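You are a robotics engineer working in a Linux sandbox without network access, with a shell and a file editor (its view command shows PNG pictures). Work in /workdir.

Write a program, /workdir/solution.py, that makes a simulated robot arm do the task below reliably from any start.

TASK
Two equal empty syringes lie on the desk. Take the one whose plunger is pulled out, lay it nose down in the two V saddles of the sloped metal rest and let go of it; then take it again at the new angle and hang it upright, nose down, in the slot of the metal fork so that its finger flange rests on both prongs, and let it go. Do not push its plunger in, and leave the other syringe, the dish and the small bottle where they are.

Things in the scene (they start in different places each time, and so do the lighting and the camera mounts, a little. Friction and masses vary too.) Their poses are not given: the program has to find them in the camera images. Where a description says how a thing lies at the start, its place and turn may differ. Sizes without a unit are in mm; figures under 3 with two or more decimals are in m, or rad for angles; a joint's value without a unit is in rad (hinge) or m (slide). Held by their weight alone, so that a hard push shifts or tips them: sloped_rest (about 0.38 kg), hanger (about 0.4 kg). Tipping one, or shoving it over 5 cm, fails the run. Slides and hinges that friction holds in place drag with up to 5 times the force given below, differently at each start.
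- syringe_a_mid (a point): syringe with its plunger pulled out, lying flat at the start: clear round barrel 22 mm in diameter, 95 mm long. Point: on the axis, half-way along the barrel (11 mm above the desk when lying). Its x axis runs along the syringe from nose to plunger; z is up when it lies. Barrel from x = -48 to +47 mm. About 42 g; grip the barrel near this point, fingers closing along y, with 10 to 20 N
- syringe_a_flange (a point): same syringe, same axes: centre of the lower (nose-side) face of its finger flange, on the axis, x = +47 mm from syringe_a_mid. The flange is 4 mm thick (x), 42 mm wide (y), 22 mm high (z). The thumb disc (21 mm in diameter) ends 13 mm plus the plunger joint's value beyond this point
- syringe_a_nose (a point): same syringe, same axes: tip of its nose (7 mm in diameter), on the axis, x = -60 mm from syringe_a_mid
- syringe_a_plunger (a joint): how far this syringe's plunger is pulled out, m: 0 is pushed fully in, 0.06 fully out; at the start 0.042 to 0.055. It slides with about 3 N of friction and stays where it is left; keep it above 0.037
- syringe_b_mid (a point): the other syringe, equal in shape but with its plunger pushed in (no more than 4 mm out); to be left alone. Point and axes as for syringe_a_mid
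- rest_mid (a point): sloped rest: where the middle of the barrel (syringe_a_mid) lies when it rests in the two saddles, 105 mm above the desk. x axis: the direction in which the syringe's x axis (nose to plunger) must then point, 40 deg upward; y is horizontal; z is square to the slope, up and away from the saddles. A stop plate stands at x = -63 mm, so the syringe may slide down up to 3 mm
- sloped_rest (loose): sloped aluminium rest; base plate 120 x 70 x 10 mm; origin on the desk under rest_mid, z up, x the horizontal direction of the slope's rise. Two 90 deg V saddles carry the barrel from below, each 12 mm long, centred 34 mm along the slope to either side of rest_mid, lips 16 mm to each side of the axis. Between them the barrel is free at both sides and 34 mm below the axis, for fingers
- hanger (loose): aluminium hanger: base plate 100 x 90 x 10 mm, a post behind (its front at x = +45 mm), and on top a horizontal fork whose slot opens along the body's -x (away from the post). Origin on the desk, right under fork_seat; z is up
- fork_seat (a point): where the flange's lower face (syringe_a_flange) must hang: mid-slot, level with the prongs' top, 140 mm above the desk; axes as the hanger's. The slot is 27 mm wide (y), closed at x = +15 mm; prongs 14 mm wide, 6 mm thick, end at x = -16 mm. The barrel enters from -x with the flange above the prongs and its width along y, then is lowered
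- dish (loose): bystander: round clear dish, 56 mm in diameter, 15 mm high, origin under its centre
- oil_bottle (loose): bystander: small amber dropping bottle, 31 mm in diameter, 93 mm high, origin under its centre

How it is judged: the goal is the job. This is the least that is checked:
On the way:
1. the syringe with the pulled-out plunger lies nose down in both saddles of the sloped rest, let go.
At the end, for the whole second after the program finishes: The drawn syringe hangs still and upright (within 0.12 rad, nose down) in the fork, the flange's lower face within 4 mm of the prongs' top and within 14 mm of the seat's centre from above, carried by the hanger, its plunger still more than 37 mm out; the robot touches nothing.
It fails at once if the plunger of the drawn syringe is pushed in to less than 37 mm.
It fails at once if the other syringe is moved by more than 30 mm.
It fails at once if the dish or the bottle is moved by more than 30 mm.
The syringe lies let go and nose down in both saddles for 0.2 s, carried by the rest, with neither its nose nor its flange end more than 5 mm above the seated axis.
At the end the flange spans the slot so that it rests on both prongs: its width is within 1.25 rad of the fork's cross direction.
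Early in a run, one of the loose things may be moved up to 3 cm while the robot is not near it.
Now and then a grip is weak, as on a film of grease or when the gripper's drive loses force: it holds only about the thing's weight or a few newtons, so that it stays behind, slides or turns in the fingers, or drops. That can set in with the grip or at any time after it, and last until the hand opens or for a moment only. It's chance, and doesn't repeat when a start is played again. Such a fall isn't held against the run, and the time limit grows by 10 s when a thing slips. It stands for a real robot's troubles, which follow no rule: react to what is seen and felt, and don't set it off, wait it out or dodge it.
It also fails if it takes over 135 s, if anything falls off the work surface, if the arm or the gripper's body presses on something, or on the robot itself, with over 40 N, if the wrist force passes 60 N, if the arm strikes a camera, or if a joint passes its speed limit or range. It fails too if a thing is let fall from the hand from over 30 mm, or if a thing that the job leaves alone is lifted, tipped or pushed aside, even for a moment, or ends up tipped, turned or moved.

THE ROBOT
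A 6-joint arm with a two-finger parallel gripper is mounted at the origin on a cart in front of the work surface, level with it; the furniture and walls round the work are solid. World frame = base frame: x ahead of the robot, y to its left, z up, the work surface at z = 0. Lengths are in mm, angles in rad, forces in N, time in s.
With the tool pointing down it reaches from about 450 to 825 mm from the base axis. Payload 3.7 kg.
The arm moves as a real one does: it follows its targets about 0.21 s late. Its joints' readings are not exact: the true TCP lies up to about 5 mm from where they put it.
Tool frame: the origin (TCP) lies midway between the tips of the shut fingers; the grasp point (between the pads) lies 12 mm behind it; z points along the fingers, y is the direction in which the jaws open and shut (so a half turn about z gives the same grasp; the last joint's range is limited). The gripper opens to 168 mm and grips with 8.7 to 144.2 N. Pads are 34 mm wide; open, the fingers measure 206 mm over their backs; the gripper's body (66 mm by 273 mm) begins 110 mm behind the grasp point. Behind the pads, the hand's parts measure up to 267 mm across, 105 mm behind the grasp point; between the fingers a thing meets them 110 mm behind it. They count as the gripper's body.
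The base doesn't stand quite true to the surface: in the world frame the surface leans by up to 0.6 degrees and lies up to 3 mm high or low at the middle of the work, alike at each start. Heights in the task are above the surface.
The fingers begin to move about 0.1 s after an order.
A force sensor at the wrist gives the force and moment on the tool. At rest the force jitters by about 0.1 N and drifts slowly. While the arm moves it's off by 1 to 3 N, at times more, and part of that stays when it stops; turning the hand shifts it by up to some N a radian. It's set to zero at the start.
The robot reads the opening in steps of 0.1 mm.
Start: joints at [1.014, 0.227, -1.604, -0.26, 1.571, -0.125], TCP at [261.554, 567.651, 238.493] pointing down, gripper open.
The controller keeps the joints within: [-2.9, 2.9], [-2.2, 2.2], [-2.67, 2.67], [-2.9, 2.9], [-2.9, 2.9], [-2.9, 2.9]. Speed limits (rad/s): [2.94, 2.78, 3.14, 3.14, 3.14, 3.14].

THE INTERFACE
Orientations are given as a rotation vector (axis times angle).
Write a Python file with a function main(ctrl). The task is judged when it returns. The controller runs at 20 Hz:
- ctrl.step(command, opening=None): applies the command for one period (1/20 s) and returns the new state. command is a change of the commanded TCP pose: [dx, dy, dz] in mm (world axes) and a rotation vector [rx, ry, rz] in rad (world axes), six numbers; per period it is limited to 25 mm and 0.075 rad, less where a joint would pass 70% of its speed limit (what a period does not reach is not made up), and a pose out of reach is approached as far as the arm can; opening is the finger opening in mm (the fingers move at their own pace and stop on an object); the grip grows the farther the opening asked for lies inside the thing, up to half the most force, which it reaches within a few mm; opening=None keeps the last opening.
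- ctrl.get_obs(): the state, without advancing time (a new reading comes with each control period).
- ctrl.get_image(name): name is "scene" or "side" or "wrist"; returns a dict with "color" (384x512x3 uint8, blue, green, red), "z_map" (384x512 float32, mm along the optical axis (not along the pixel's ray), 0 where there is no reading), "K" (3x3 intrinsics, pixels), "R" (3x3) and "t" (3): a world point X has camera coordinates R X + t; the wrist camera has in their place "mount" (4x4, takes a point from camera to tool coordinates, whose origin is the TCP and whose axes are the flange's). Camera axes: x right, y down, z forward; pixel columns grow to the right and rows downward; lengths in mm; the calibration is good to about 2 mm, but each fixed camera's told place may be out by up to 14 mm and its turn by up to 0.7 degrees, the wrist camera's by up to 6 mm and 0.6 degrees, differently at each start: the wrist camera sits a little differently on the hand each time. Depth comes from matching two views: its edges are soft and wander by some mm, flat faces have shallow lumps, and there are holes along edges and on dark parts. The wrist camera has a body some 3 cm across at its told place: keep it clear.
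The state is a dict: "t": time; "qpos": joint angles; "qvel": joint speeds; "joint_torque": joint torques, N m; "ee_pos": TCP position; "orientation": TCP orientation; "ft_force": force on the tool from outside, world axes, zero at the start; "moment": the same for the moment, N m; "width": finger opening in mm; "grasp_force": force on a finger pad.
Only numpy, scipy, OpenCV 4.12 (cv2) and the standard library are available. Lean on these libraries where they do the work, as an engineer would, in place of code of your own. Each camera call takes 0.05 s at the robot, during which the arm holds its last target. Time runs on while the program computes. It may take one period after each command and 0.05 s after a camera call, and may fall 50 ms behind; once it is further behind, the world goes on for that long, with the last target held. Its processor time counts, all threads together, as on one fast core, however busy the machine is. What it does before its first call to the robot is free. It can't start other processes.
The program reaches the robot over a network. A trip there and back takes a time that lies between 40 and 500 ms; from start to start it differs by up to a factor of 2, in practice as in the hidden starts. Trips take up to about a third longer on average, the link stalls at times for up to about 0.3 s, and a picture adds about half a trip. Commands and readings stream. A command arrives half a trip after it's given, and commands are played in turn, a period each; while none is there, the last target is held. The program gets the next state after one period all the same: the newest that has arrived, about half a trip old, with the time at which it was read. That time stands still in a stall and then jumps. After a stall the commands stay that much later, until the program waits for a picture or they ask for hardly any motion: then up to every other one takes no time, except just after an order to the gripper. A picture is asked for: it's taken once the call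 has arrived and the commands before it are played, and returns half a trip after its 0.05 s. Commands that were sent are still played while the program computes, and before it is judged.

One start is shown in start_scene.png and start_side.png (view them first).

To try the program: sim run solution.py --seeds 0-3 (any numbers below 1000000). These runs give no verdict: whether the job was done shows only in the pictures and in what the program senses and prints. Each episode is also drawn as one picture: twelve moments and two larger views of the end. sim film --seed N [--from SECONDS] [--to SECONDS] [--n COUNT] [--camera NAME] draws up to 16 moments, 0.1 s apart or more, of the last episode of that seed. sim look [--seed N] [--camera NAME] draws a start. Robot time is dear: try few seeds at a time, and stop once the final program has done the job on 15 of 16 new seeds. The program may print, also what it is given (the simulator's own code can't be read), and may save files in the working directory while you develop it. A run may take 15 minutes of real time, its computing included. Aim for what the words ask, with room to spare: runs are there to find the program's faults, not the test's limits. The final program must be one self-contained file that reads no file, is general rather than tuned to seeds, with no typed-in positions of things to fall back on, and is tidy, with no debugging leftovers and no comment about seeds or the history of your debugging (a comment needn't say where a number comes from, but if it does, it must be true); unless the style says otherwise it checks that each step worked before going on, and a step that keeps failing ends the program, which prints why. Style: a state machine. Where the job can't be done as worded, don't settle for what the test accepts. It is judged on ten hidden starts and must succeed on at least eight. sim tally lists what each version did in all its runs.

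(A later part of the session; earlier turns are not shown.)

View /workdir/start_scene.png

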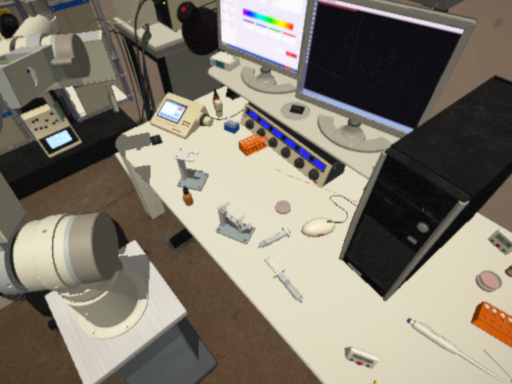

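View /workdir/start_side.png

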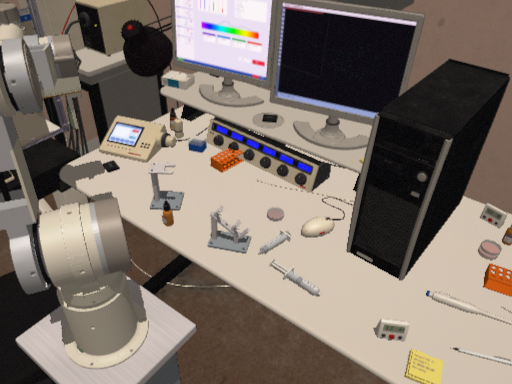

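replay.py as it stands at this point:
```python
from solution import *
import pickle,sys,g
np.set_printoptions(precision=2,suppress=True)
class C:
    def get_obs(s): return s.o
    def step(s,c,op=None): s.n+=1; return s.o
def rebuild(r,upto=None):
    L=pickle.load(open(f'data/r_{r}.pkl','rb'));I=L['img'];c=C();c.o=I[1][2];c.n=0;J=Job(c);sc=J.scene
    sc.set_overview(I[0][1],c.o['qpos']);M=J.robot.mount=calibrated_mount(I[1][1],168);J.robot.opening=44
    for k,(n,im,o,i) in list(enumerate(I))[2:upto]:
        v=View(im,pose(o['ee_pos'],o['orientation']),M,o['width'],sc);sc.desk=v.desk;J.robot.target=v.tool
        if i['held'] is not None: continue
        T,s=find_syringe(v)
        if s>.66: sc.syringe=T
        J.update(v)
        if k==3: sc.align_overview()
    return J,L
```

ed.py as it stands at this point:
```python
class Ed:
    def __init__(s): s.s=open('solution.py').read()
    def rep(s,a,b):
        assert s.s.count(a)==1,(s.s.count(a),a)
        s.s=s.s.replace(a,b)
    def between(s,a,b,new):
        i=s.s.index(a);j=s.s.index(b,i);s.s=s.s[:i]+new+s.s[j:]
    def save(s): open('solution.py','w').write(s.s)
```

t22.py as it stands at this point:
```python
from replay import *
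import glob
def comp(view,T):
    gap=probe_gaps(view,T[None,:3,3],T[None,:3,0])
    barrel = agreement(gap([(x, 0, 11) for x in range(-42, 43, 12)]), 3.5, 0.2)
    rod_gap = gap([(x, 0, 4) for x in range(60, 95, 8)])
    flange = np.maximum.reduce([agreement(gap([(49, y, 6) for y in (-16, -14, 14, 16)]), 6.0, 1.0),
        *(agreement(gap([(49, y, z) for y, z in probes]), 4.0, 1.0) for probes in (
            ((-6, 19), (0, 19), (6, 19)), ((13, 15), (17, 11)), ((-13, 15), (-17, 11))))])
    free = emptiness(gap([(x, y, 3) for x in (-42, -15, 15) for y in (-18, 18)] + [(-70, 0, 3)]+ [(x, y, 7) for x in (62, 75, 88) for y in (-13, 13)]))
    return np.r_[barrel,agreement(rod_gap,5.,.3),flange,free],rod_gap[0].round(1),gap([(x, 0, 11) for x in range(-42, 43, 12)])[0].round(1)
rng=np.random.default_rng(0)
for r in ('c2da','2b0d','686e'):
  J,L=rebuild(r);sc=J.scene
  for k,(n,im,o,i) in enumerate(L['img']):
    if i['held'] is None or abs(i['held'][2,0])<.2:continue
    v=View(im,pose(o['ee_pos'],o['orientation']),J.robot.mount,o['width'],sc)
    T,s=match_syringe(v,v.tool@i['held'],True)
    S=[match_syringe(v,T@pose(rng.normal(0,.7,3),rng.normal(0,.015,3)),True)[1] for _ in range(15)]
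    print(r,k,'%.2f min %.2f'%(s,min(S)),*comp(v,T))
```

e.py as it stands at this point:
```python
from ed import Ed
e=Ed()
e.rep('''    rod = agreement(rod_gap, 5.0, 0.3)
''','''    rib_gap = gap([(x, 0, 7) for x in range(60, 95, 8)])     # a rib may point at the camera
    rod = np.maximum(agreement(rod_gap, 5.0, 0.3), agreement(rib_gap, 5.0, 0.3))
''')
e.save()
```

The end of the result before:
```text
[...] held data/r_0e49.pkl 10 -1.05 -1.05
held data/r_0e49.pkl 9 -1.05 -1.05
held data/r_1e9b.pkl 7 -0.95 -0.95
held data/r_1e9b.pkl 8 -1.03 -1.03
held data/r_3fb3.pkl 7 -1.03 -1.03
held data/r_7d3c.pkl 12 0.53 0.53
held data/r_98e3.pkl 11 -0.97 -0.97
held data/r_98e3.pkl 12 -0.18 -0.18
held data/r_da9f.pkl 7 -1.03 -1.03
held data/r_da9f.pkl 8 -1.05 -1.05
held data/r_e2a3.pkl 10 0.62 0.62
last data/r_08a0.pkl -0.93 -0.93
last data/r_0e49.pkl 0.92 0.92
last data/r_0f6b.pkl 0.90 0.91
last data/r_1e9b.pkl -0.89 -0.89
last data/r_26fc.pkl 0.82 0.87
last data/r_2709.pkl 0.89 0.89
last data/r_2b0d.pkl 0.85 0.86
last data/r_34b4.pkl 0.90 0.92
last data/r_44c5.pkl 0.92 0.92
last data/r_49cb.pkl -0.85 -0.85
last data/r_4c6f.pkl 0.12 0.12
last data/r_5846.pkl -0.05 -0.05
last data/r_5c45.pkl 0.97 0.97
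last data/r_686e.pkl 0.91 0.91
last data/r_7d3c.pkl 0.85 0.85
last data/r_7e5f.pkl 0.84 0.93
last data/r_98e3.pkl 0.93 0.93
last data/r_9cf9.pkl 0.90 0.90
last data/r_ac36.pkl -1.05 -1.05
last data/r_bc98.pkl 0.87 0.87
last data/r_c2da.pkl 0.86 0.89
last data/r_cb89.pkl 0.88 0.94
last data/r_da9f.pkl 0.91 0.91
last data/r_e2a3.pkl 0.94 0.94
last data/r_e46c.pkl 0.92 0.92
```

```bash
cd /workdir && export OPENBLAS_NUM_THREADS=1; cat > t24.py <<'E'
from replay import *
import sol_aac1 as O
J,L=rebuild('da9f',5);sc=J.scene;n,im,o,i=L['img'][2]
v=View(im,pose(o['ee_pos'],o['orientation']),J.robot.mount,o['width'],sc)
print(find_syringe(v)[0][:3,[0,3]].T,sc.syringe[:3,[0,3]].T)
for r,k in (('7d3c',12),('e2a3',10)):
    J,L=rebuild(r,5);n,im,o,i=L['img'][k];v=View(im,pose(o['ee_pos'],o['orientation']),J.robot.mount,o['width'],J.scene)
    T,s=find_held_syringe(v);print(r,s,(inv(v.tool)@T)[:3,[0,3]].T,i['held'][:3,[0,3]].T)
E
python3 t24.py
```

```text
[[  -0.76    0.65   -0.02]
 [ 483.9  -254.7    12.67]] [[   0.77   -0.64    0.01]
 [ 464.2  -236.27   12.93]]
7d3c 0.810572319225173 [[  0.89  -0.03  -0.46]
 [ -2.3   -0.39 -14.33]] [[  0.89   0.    -0.45]
 [ -1.59  -0.   -14.63]]
e2a3 0.9426515610660557 [[  0.93   0.01  -0.36]
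 [-20.25  -0.54  -3.63]] [[  0.84   0.01  -0.55]
 [ -0.86  -0.28 -13.12]]
```

```bash
cd /workdir && export OPENBLAS_NUM_THREADS=1; cp sol_aac1.py solution.py; cat > e.py <<'E'
from ed import Ed
e=Ed()
e.rep('''    rod = agreement(rod_gap, 5.0, 0.3)
''','''    rod = agreement(rod_gap, 5.0, 0.3)
    if in_hand:     # from close by, a rib of the rod may stand out towards the camera
        rod = np.maximum(rod, agreement(gap([(x, 0, 7) for x in range(60, 95, 8)]), 5.0, 0.3))
''')
e.save()
E
python3 e.py; python3 t22.py | cut -c1-24; md5sum solution.py; sim run solution.py --seeds 500-503 2>&1 | tee o1.txt | grep -v "s  \(SURVEY\|PICK\|LAY\|REGRASP\|HANG\|VERIFY\)$"
```

```text
c2da 9 0.96 min 0.94 [0.
c2da 10 0.87 min 0.87 [0
c2da 11 0.92 min 0.91 [0
c2da 12 0.92 min 0.92 [0
2b0d 9 0.93 min 0.92 [0.
2b0d 10 0.97 min 0.94 [0
2b0d 11 0.92 min 0.93 [0
2b0d 12 0.87 min 0.86 [0
686e 9 0.93 min 0.93 [0.
686e 10 0.89 min 0.89 [0
686e 11 0.93 min 0.91 [0
686e 12 0.92 min 0.92 [0
6f289d50f8108bc0fed715c740cc3a73  solution.py
seed 500: ran (44.97 s, 1.41 s of it while the program computed)
  peaks (forces smoothed over 0.04 s; joint_speed as a share of its limit): {'wrist_N': 3.23, 'joint_speed': 0.41}
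  printed:
      43.5 s  done: the syringe hangs in the fork
seed 501: ran (49.15 s, 2.57 s of it while the program computed)
  peaks (forces smoothed over 0.04 s; joint_speed as a share of its limit): {'wrist_N': 4.36, 'joint_speed': 0.47}
  printed:
      47.7 s  done: the syringe hangs in the fork
seed 502: ran (44.86 s, 2.58 s of it while the program computed)
  peaks (forces smoothed over 0.04 s; joint_speed as a share of its limit): {'wrist_N': 5.8, 'joint_speed': 0.46}
  printed:
      43.4 s  done: the syringe hangs in the fork
seed 503: ran (44.29 s, 2.01 s of it while the program computed)
  peaks (forces smoothed over 0.04 s; joint_speed as a share of its limit): {'wrist_N': 4.25, 'joint_speed': 0.47}
  printed:
      42.8 s  done: the syringe hangs in the fork
seed 500 drawn, picture: /workdir/pics/film_73_500.png
seed 501 drawn, picture: /workdir/pics/film_73_501.png
seed 502 drawn, picture: /workdir/pics/film_73_502.png
seed 503 drawn, picture: /workdir/pics/film_73_503.png
4 run
```

```bash
cd /workdir && sim run solution.py --seeds 504-507 2>&1 | tee o2.txt | grep -v "s  \(SURVEY\|PICK\|LAY\|REGRASP\|HANG\|VERIFY\)$"
```

```text
seed 504: ran (44.05 s, 1.28 s of it while the program computed)
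  peaks (forces smoothed over 0.04 s; joint_speed as a share of its limit): {'wrist_N': 3.48, 'joint_speed': 0.46}
  printed:
      42.6 s  done: the syringe hangs in the fork
seed 505: ran (63.47 s, 3.62 s of it while the program computed)
  peaks (forces smoothed over 0.04 s; joint_speed as a share of its limit): {'wrist_N': 3.59, 'joint_speed': 0.47}
  printed:
      25.7 s  REGRASP: the syringe does not lie in both saddles
      25.7 s  SEARCH
      62.0 s  done: the syringe hangs in the fork
seed 506: ran (49.83 s, 1.97 s of it while the program computed)
  peaks (forces smoothed over 0.04 s; joint_speed as a share of its limit): {'wrist_N': 3.11, 'joint_speed': 0.48}
  printed:
      48.3 s  done: the syringe hangs in the fork
seed 507: ran (43.6 s, 1.47 s of it while the program computed)
  peaks (forces smoothed over 0.04 s; joint_speed as a share of its limit): {'wrist_N': 4.23, 'joint_speed': 0.47}
  printed:
      42.1 s  done: the syringe hangs in the fork
seed 504 drawn, picture: /workdir/pics/film_77_504.png
seed 505 drawn, picture: /workdir/pics/film_77_505.png
seed 506 drawn, picture: /workdir/pics/film_77_506.png
seed 507 drawn, picture: /workdir/pics/film_77_507.png
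4 run
```

```bash
cd /workdir && grep -A16 "seed 505: ran" o2.txt; sim film --seed 505 --from 19.5 --to 27 --n 16 --camera wrist
```

```text
seed 505: ran (63.47 s, 3.62 s of it while the program computed)
  peaks (forces smoothed over 0.04 s; joint_speed as a share of its limit): {'wrist_N': 3.59, 'joint_speed': 0.47}
  printed:
       0.0 s  SURVEY
       6.5 s  PICK
      15.5 s  LAY
      23.5 s  REGRASP
      25.7 s  REGRASP: the syringe does not lie in both saddles
      25.7 s  SEARCH
      26.8 s  PICK
      34.6 s  LAY
      41.8 s  REGRASP
      49.9 s  HANG
      61.0 s  VERIFY
      62.0 s  done: the syringe hangs in the fork
seed 506: ran (49.83 s, 1.97 s of it while the program computed)
  peaks (forces smoothed over 0.04 s; joint_speed as a share of its limit): {'wrist_N': 3.11, 'joint_speed': 0.48}
picture: /workdir/pics/part_1_505.png
```

View /workdir/pics/part_1_505.png

```bash
cd /workdir && sim film --seed 505 --from 20 --to 43 --n 16 --camera side
```

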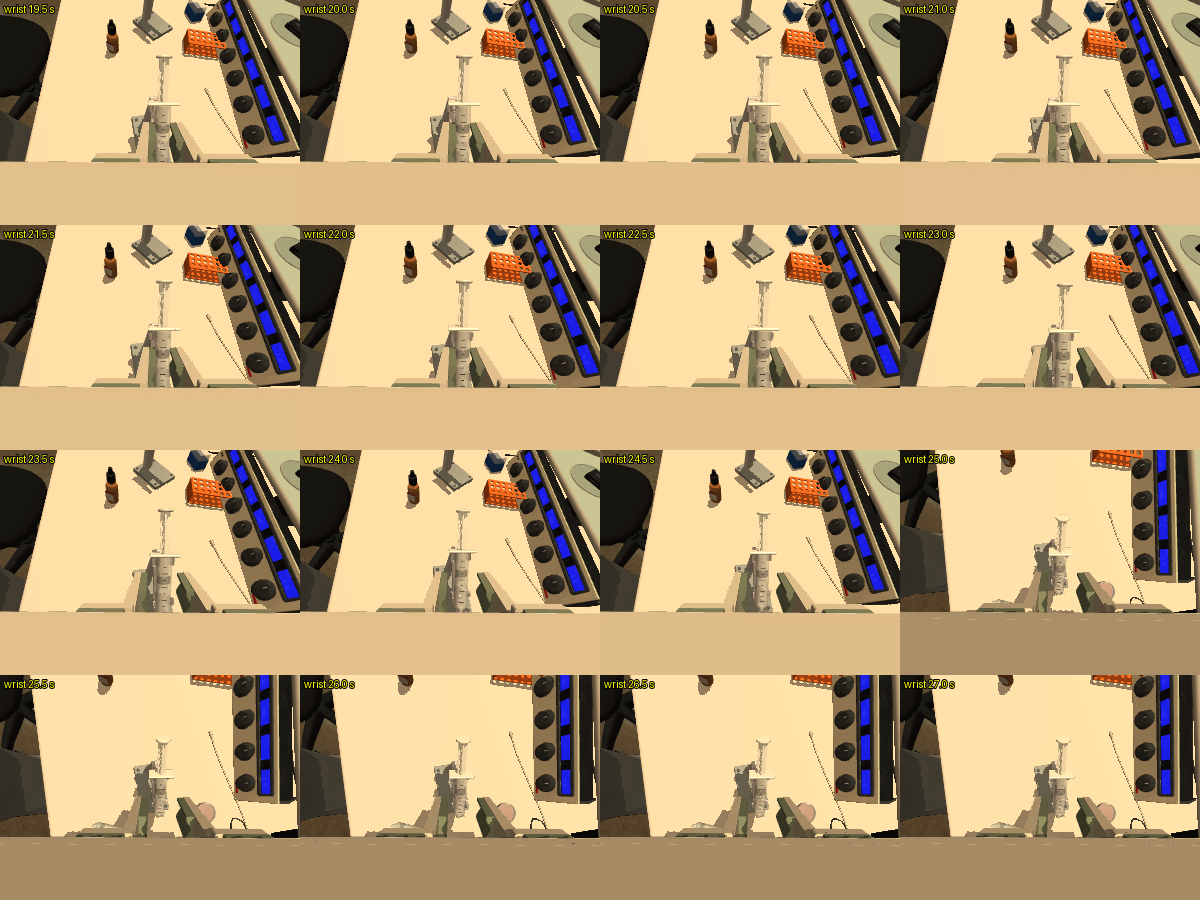

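```text
picture: /workdir/pics/part_2_505.png
```

```bash
cd /workdir && cat solution.py hooks.py > dev.py; sim run dev.py --seeds 505 2>&1 | tail -50
```

View /workdir/pics/part_2_505.png

```text
seed 505: ran (64.34 s, 3.8 s of it while the program computed)
  peaks (forces smoothed over 0.04 s; joint_speed as a share of its limit): {'wrist_N': 3.4, 'joint_speed': 0.46}
  printed:
       0.0 s  SURVEY
       6.5 s  PICK
            held [-1.3  0.2 -7.2] yaw 0.5 pitch -0.5 roll -0.5 score 0.89 F 16.6 w 21.75 op 21.30
      15.4 s  LAY
            held [-1.3  0.2 -7.2] yaw 0.1 pitch -0.5 roll 0.2 score 0.90 F 16.5 w 21.75 op 21.30
             rest [560.9 -61.7   4.3] yaw 91.9 pitch -0.5 roll 0.0 0.66
            held [-1.2  0.2 -7.1] yaw 0.1 pitch -0.5 roll -0.2 score 0.87 F 16.5 w 21.75 op 21.30
      23.4 s  REGRASP
             rest [564.2 -58.6   3.8] yaw 94.1 pitch -0.4 roll -0.4 0.52
            in rest [-3.2  1.4  1.2] yaw -2.5 pitch -2.0 roll -10.5
      25.5 s  REGRASP: the syringe does not lie in both saddles
      25.5 s  SEARCH
            in rest [-2.9  1.8  0.9] yaw -2.7 pitch -1.8 roll -10.9
      26.6 s  PICK
            held [ -4.3   0.3 -11.5] yaw -0.4 pitch -0.4 roll 4.9 score 0.88 F 16.8 w 21.75 op 21.30
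      34.7 s  LAY
            held [ -4.5   0.2 -11.5] yaw -0.6 pitch -0.4 roll 5.1 score 0.88 F 16.7 w 21.75 op 21.30
             rest [562.4 -61.    3.8] yaw 93.5 pitch -0.5 roll 0.1 0.80
            held [ -4.4   0.1 -11.5] yaw -0.5 pitch -0.4 roll 5.8 score 0.86 F 16.7 w 21.75 op 21.30
      42.1 s  REGRASP
             rest [563.  -59.9   3.8] yaw 93.2 pitch -0.4 roll -0.1 0.50
            in rest [-2.2 -0.5 -1. ] yaw -0.1 pitch 0.1 roll -14.6
            held [ -1.    0.2 -14.4] yaw 0.5 pitch -21.1 roll -9.9 score 0.85 F 16.3 w 21.75 op 21.30
      50.7 s  HANG
            held [ -1.1   0.3 -14.4] yaw 0.4 pitch -21.3 roll -8.9 score 0.92 F 16.6 w 21.75 op 21.30
             hanger [618.4 310.9   3.3] yaw 127.8 pitch -0.0 roll 0.6 0.87
            held [ -1.1   0.2 -14.4] yaw 0.5 pitch -21.2 roll -9.7 score 0.94 F 16.6 w 21.75 op 21.30
             hanger [618.2 311.    3.7] yaw 127.7 pitch -0.1 roll 0.6 0.88
            held [ -1.2   0.2 -14.4] yaw 0.7 pitch -21.1 roll -8.9 score 0.94 F 16.6 w 21.75 op 21.30
      61.8 s  VERIFY
            in fork [46.9  0.   0.6] yaw -0.0 pitch 0.1 roll -14.3
      62.8 s  done: the syringe hangs in the fork
    data/r_f559.pkl
    max force {'survey': 4.1, 'pick': 3.3, 'lay': 3.9, 'regrasp': 4.0, 'search': 0.3, 'hang': 3.8, 'verify': 1.8} max grip 16.9
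seed 505 drawn, picture: /workdir/pics/film_78_505.png
1 run
```

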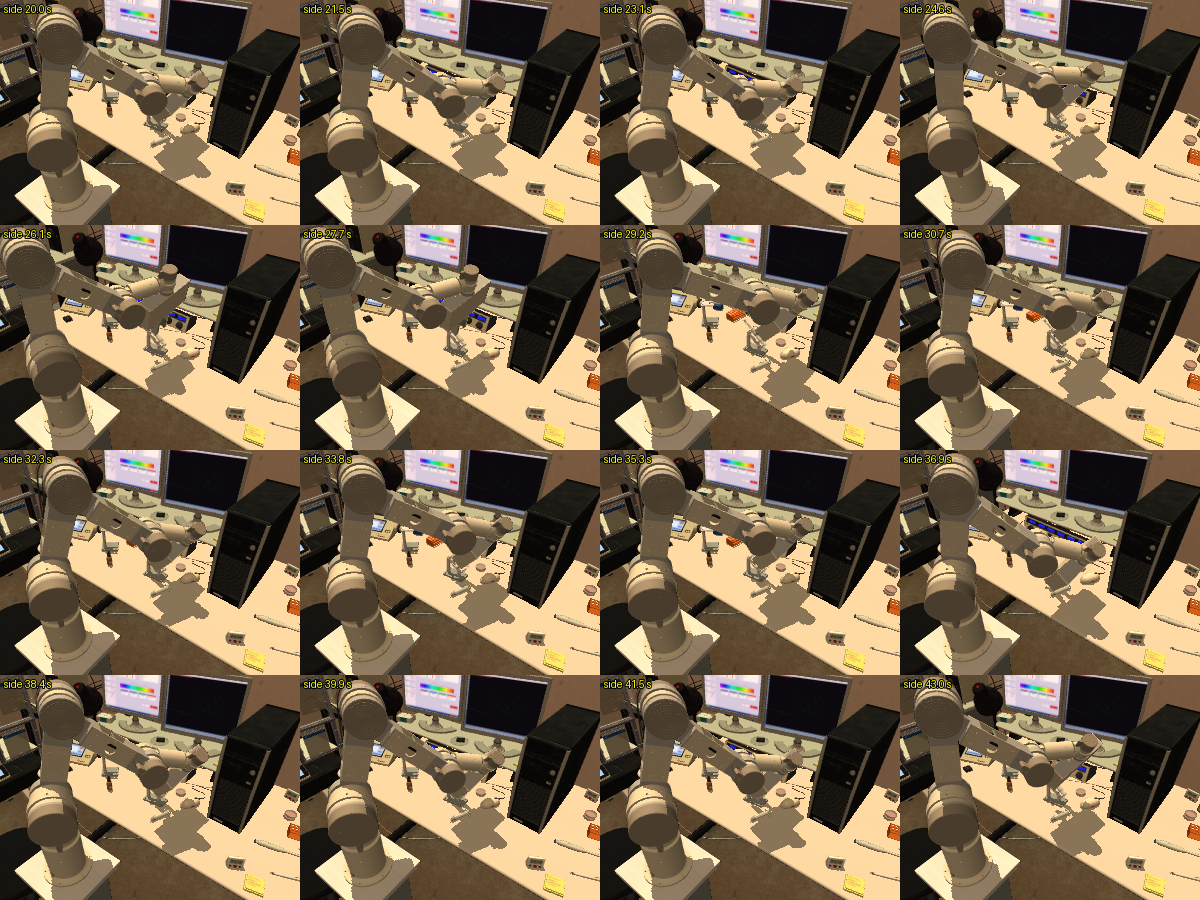

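```bash
cd /workdir && sim run solution.py --seeds 508-511 2>&1 | tee o3.txt | grep -v "s  \(SURVEY\|PICK\|LAY\|REGRASP\|HANG\|VERIFY\)$"
```

```text
seed 508: ran (16.6 s, 3.11 s of it while the program computed)
  peaks (forces smoothed over 0.04 s; joint_speed as a share of its limit): {'wrist_N': 2.99, 'joint_speed': 0.26}
  printed:
       6.3 s  PICK: no room to grasp the syringe
       6.3 s  SEARCH
       7.7 s  PICK: no room to grasp the syringe
       7.7 s  SEARCH
       9.1 s  PICK: no room to grasp the syringe
       9.1 s  SEARCH
      10.6 s  PICK: no room to grasp the syringe
      10.6 s  SEARCH
      12.1 s  PICK: no room to grasp the syringe
      12.1 s  SEARCH
      13.5 s  PICK: no room to grasp the syringe
      13.5 s  SEARCH
    giving up: PICK keeps failing; last trouble: PICK: no room to grasp the syringe
seed 509: ran (54.45 s, 5.0 s of it while the program computed)
  peaks (forces smoothed over 0.04 s; joint_speed as a share of its limit): {'wrist_N': 3.68, 'joint_speed': 0.46}
  printed:
      52.9 s  done: the syringe hangs in the fork
seed 510: ran (46.23 s, 3.07 s of it while the program computed)
  peaks (forces smoothed over 0.04 s; joint_speed as a share of its limit): {'wrist_N': 4.19, 'joint_speed': 0.46}
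  printed:
      44.8 s  done: the syringe hangs in the fork
seed 511: ran (45.02 s, 1.67 s of it while the program computed)
  peaks (forces smoothed over 0.04 s; joint_speed as a share of its limit): {'wrist_N': 4.07, 'joint_speed': 0.46}
  printed:
      43.6 s  done: the syringe hangs in the fork
seed 508 drawn, picture: /workdir/pics/film_82_508.png
seed 509 drawn, picture: /workdir/pics/film_82_509.png
seed 510 drawn, picture: /workdir/pics/film_82_510.png
seed 511 drawn, picture: /workdir/pics/film_82_511.png
4 run
```

```bash
cd /workdir && sim run dev.py --seeds 508 2>&1 | tail -5
```

View /workdir/pics/film_82_508.png

```text
    giving up: PICK keeps failing; last trouble: PICK: no room to grasp the syringe
    data/r_2c13.pkl
    max force {'survey': 4.3, 'search': 0.4} max grip 0.0
seed 508 drawn, picture: /workdir/pics/film_83_508.png
1 run
```

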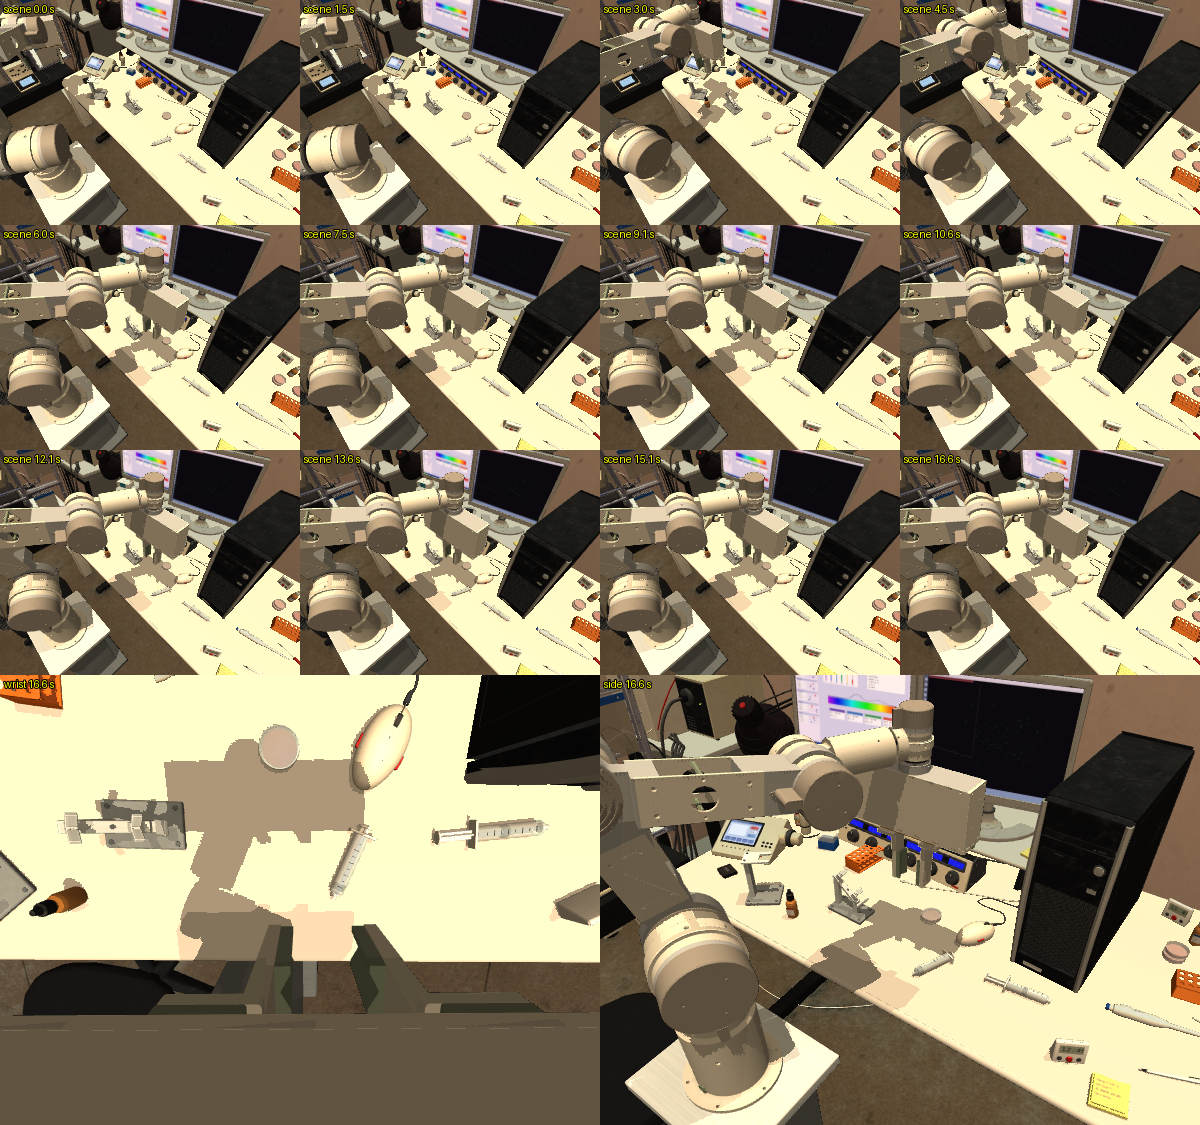

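```bash
cd /workdir && export OPENBLAS_NUM_THREADS=1; cat > t25.py <<'E'
from replay import *
J,L=rebuild('2c13',4);sc=J.scene;print(sc.syringe[:3,[0,3]].T)
W=sc.walls;W=W[(W[:,1]<-300)&(W[:,1]>-520)&(W[:,2]<300)];print('wall x',[(y,W[W[:,1]==y][:,0].min()) for y in np.unique(W[:,1])])
P=sc.clutter;P=P[(P[:,1]<-300)&(P[:,2]>60)];print(len(P),[(y,P[abs(P[:,1]-y)<10][:,0].min().round()) for y in range(-500,-330,20) if (abs(P[:,1]-y)<10).any()])
ob=sc.obstacles();T=pose_along(sc.syringe[:3,3],sc.syringe[:3,0],UP)
for flip in (0,1):
 for along in (0,26):
  print('flip',flip,'along',along)
  for roll in (0,10,-10,20,-20,30,-30,40,-40):
    row=[]
    for skew in (-72,-60,-48,-36,-24,0,24,36,48,60,72):
        op=22/np.cos(rad(skew))+34*np.tan(abs(rad(skew)))+11
        tool=T@shift(along)@turn('z',rad(skew))@turn('x',rad(roll))@grasp_frame(0,0,flip=flip)
        short=3.5-sc.height(tool,hand_corners(op));d=12-max(0,short)/-tool[2,2]
        tool=tool@shift(z=d-12)
        row.append('%4.0f/%-3.0f'%(min(ob.clearance(joints_for(X),op) for X in (tool,tool@shift(z=-35),tool@shift(z=-75))),d))
    print('%4d'%roll,*row)
E
python3 t25.py
```

```text
[[  -0.1     1.     -0.  ]
 [ 531.83 -420.51   14.48]]
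wall x [(np.float64(-510.0), np.float64(590.0)), (np.float64(-500.0), np.float64(590.0)), (np.float64(-490.0), np.float64(590.0)), (np.float64(-480.0), np.float64(590.0)), (np.float64(-470.0), np.float64(590.0)), (np.float64(-460.0), np.float64(600.0)), (np.float64(-450.0), np.float64(600.0)), (np.float64(-440.0), np.float64(600.0)), (np.float64(-430.0), np.float64(600.0)), (np.float64(-420.0), np.float64(600.0)), (np.float64(-410.0), np.float64(590.0)), (np.float64(-400.0), np.float64(590.0)), (np.float64(-390.0), np.float64(590.0)), (np.float64(-380.0), np.float64(600.0)), (np.float64(-370.0), np.float64(600.0)), (np.float64(-360.0), np.float64(580.0)), (np.float64(-350.0), np.float64(580.0)), (np.float64(-340.0), np.float64(580.0)), (np.float64(-330.0), np.float64(580.0))]
499 [(-360, np.float64(684.0)), (-340, np.float64(584.0))]
flip 0 along 0
   0  -20/7    -32/7    -31/7    -33/7    -31/7    -30/7   -inf/7   -inf/7   -inf/7    -26/7     -5/7  
  10  -20/-12  -32/-6   -33/-3   -39/-1   -40/-0   -41/1    -39/-0  -inf/-1  -inf/-3  -inf/-6    -6/-12
 -10  -21/-12  -21/-5   -30/-3   -28/-1   -30/-0   -30/1   -inf/-0  -inf/-1  -inf/-3   -18/-6    -5/-12
  20  -31/-33  -40/-20  -42/-14  -37/-10  -35/-8   -37/-5   -38/-8  -inf/-10 -inf/-14 -inf/-19  -15/-32
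 -20    0/-32   -3/-19   -9/-13  -11/-10  -12/-8   -20/-5  -inf/-8  -inf/-10   -4/-14   -3/-20    1/-33
  30 -inf/-56 -inf/-35 -inf/-26 -inf/-20 -inf/-16  -31/-11  -45/-16  -35/-20 -inf/-25 -inf/-35 -inf/-56
 -30 -inf/-56 -inf/-35 -inf/-25 -inf/-20 -inf/-16    8/-11 -inf/-16 -inf/-20    6/-25   13/-35   17/-56
  40 -inf/-84 -inf/-53 -inf/-40 -inf/-32 -inf/-27 -inf/-19  -35/-27  -33/-32 -inf/-40 -inf/-53 -inf/-84
 -40 -inf/-84 -inf/-53 -inf/-40 -inf/-32 -inf/-26   40/-19 -inf/-27    9/-32   10/-40   36/-53 -inf/-84
flip 0 along 26
   0  -20/7    -32/7    -32/7    -29/7    -31/7    -31/7   -inf/7   -inf/7   -inf/7    -13/7      3/7  
  10  -28/-12  -32/-6   -32/-3   -37/-1   -40/-0   -43/1    -37/-0  -inf/-1  -inf/-3  -inf/-6    -6/-12
 -10   -9/-12  -14/-5   -20/-3   -28/-1   -31/0    -31/2   -inf/-0  -inf/-1  -inf/-3   -13/-6     3/-12
  20  -39/-33  -40/-19  -40/-14  -36/-10  -37/-8   -41/-5   -40/-8  -inf/-10 -inf/-13 -inf/-19    3/-32
 -20    7/-32   -2/-19   -4/-13  -16/-10  -19/-8   -19/-5  -inf/-8  -inf/-10 -inf/-14   -5/-19    3/-33
  30 -inf/-56 -inf/-35 -inf/-25 -inf/-20 -inf/-16  -33/-11  -36/-16  -33/-20 -inf/-25 -inf/-35 -inf/-56
 -30 -inf/-55 -inf/-34 -inf/-25 -inf/-20 -inf/-16    4/-11 -inf/-16 -inf/-20   13/-25   13/-35   15/-56
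  40 -inf/-84 -inf/-53 -inf/-40 -inf/-32 -inf/-26 -inf/-19  -33/-26  -33/-32 -inf/-40 -inf/-53 -inf/-84
 -40 -inf/-84 -inf/-53 -inf/-40 -inf/-32 -inf/-26 -inf/-19 -inf/-26   -1/-32    6/-40   19/-53 -inf/-84
flip 1 along 0
   0  -20/7    -32/7    -31/7    -33/7    -31/7    -30/7    -32/7    -33/7    -33/7    -26/7    -20/7  
  10  -20/-12  -32/-6   -33/-3   -39/-1   -40/-0   -41/1    -39/-0   -33/-1   -33/-3   -26/-6   -21/-12
 -10  -12/-12  -21/-5   -30/-3   -28/-1   -30/-0   -30/1    -30/-0   -25/-1   -30/-3   -22/-6   -20/-12
  20  -31/-33  -40/-20  -42/-14  -37/-10  -35/-8   -37/-5   -38/-8   -41/-10  -38/-14  -36/-19  -20/-32
 -20    0/-32   -3/-19   -9/-13  -11/-10  -12/-8   -20/-5   -18/-8   -16/-10   -4/-14  -17/-20  -21/-33
  30 -inf/-56 -inf/-35 -inf/-26 -inf/-20 -inf/-16  -31/-11  -45/-16  -35/-20  -33/-25  -26/-35   -5/-56
 -30 -inf/-56 -inf/-35 -inf/-25 -inf/-20 -inf/-16    8/-11    9/-16    4/-20    6/-25   13/-35   12/-56
  40 -inf/-84 -inf/-53 -inf/-40 -inf/-32 -inf/-27 -inf/-19  -35/-27  -33/-32  -33/-40  -26/-53   -5/-84
 -40 -inf/-84 -inf/-53 -inf/-40 -inf/-32 -inf/-26   40/-19    9/-27    9/-32   10/-40   36/-53 -inf/-84
flip 1 along 26
   0  -16/7    -32/7    -32/7    -29/7    -31/7    -31/7    -33/7    -33/7    -30/7    -20/7    -18/7  
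  10  -28/-12  -32/-6   -32/-3   -37/-1   -40/-0   -43/1    -37/-0   -34/-1   -30/-3   -19/-6   -19/-12
 -10   -8/-12  -14/-5   -20/-3   -28/-1   -31/0    -31/2    -33/-0   -32/-1   -25/-3   -19/-6   -18/-12
  20  -39/-33  -40/-19  -40/-14  -36/-10  -37/-8   -41/-5   -40/-8   -42/-10  -30/-13  -21/-19  -11/-32
 -20    7/-32   -2/-19   -4/-13  -16/-10  -19/-8   -19/-5   -18/-8   -17/-10  -12/-14  -16/-19  -21/-33
  30 -inf/-56 -inf/-35 -inf/-25 -inf/-20 -inf/-16  -33/-11  -36/-16  -33/-20  -30/-25  -13/-35    3/-56
 -30 -inf/-55 -inf/-34 -inf/-25 -inf/-20 -inf/-16    4/-11    5/-16    5/-20   13/-25    0/-35   -9/-56
  40 -inf/-84 -inf/-53 -inf/-40 -inf/-32 -inf/-26 -inf/-19  -33/-26  -33/-32  -30/-40  -13/-53    3/-84
 -40 -inf/-84 -inf/-53 -inf/-40 -inf/-32 -inf/-26 -inf/-19   26/-26   -1/-32    6/-40   19/-53 -inf/-84
```

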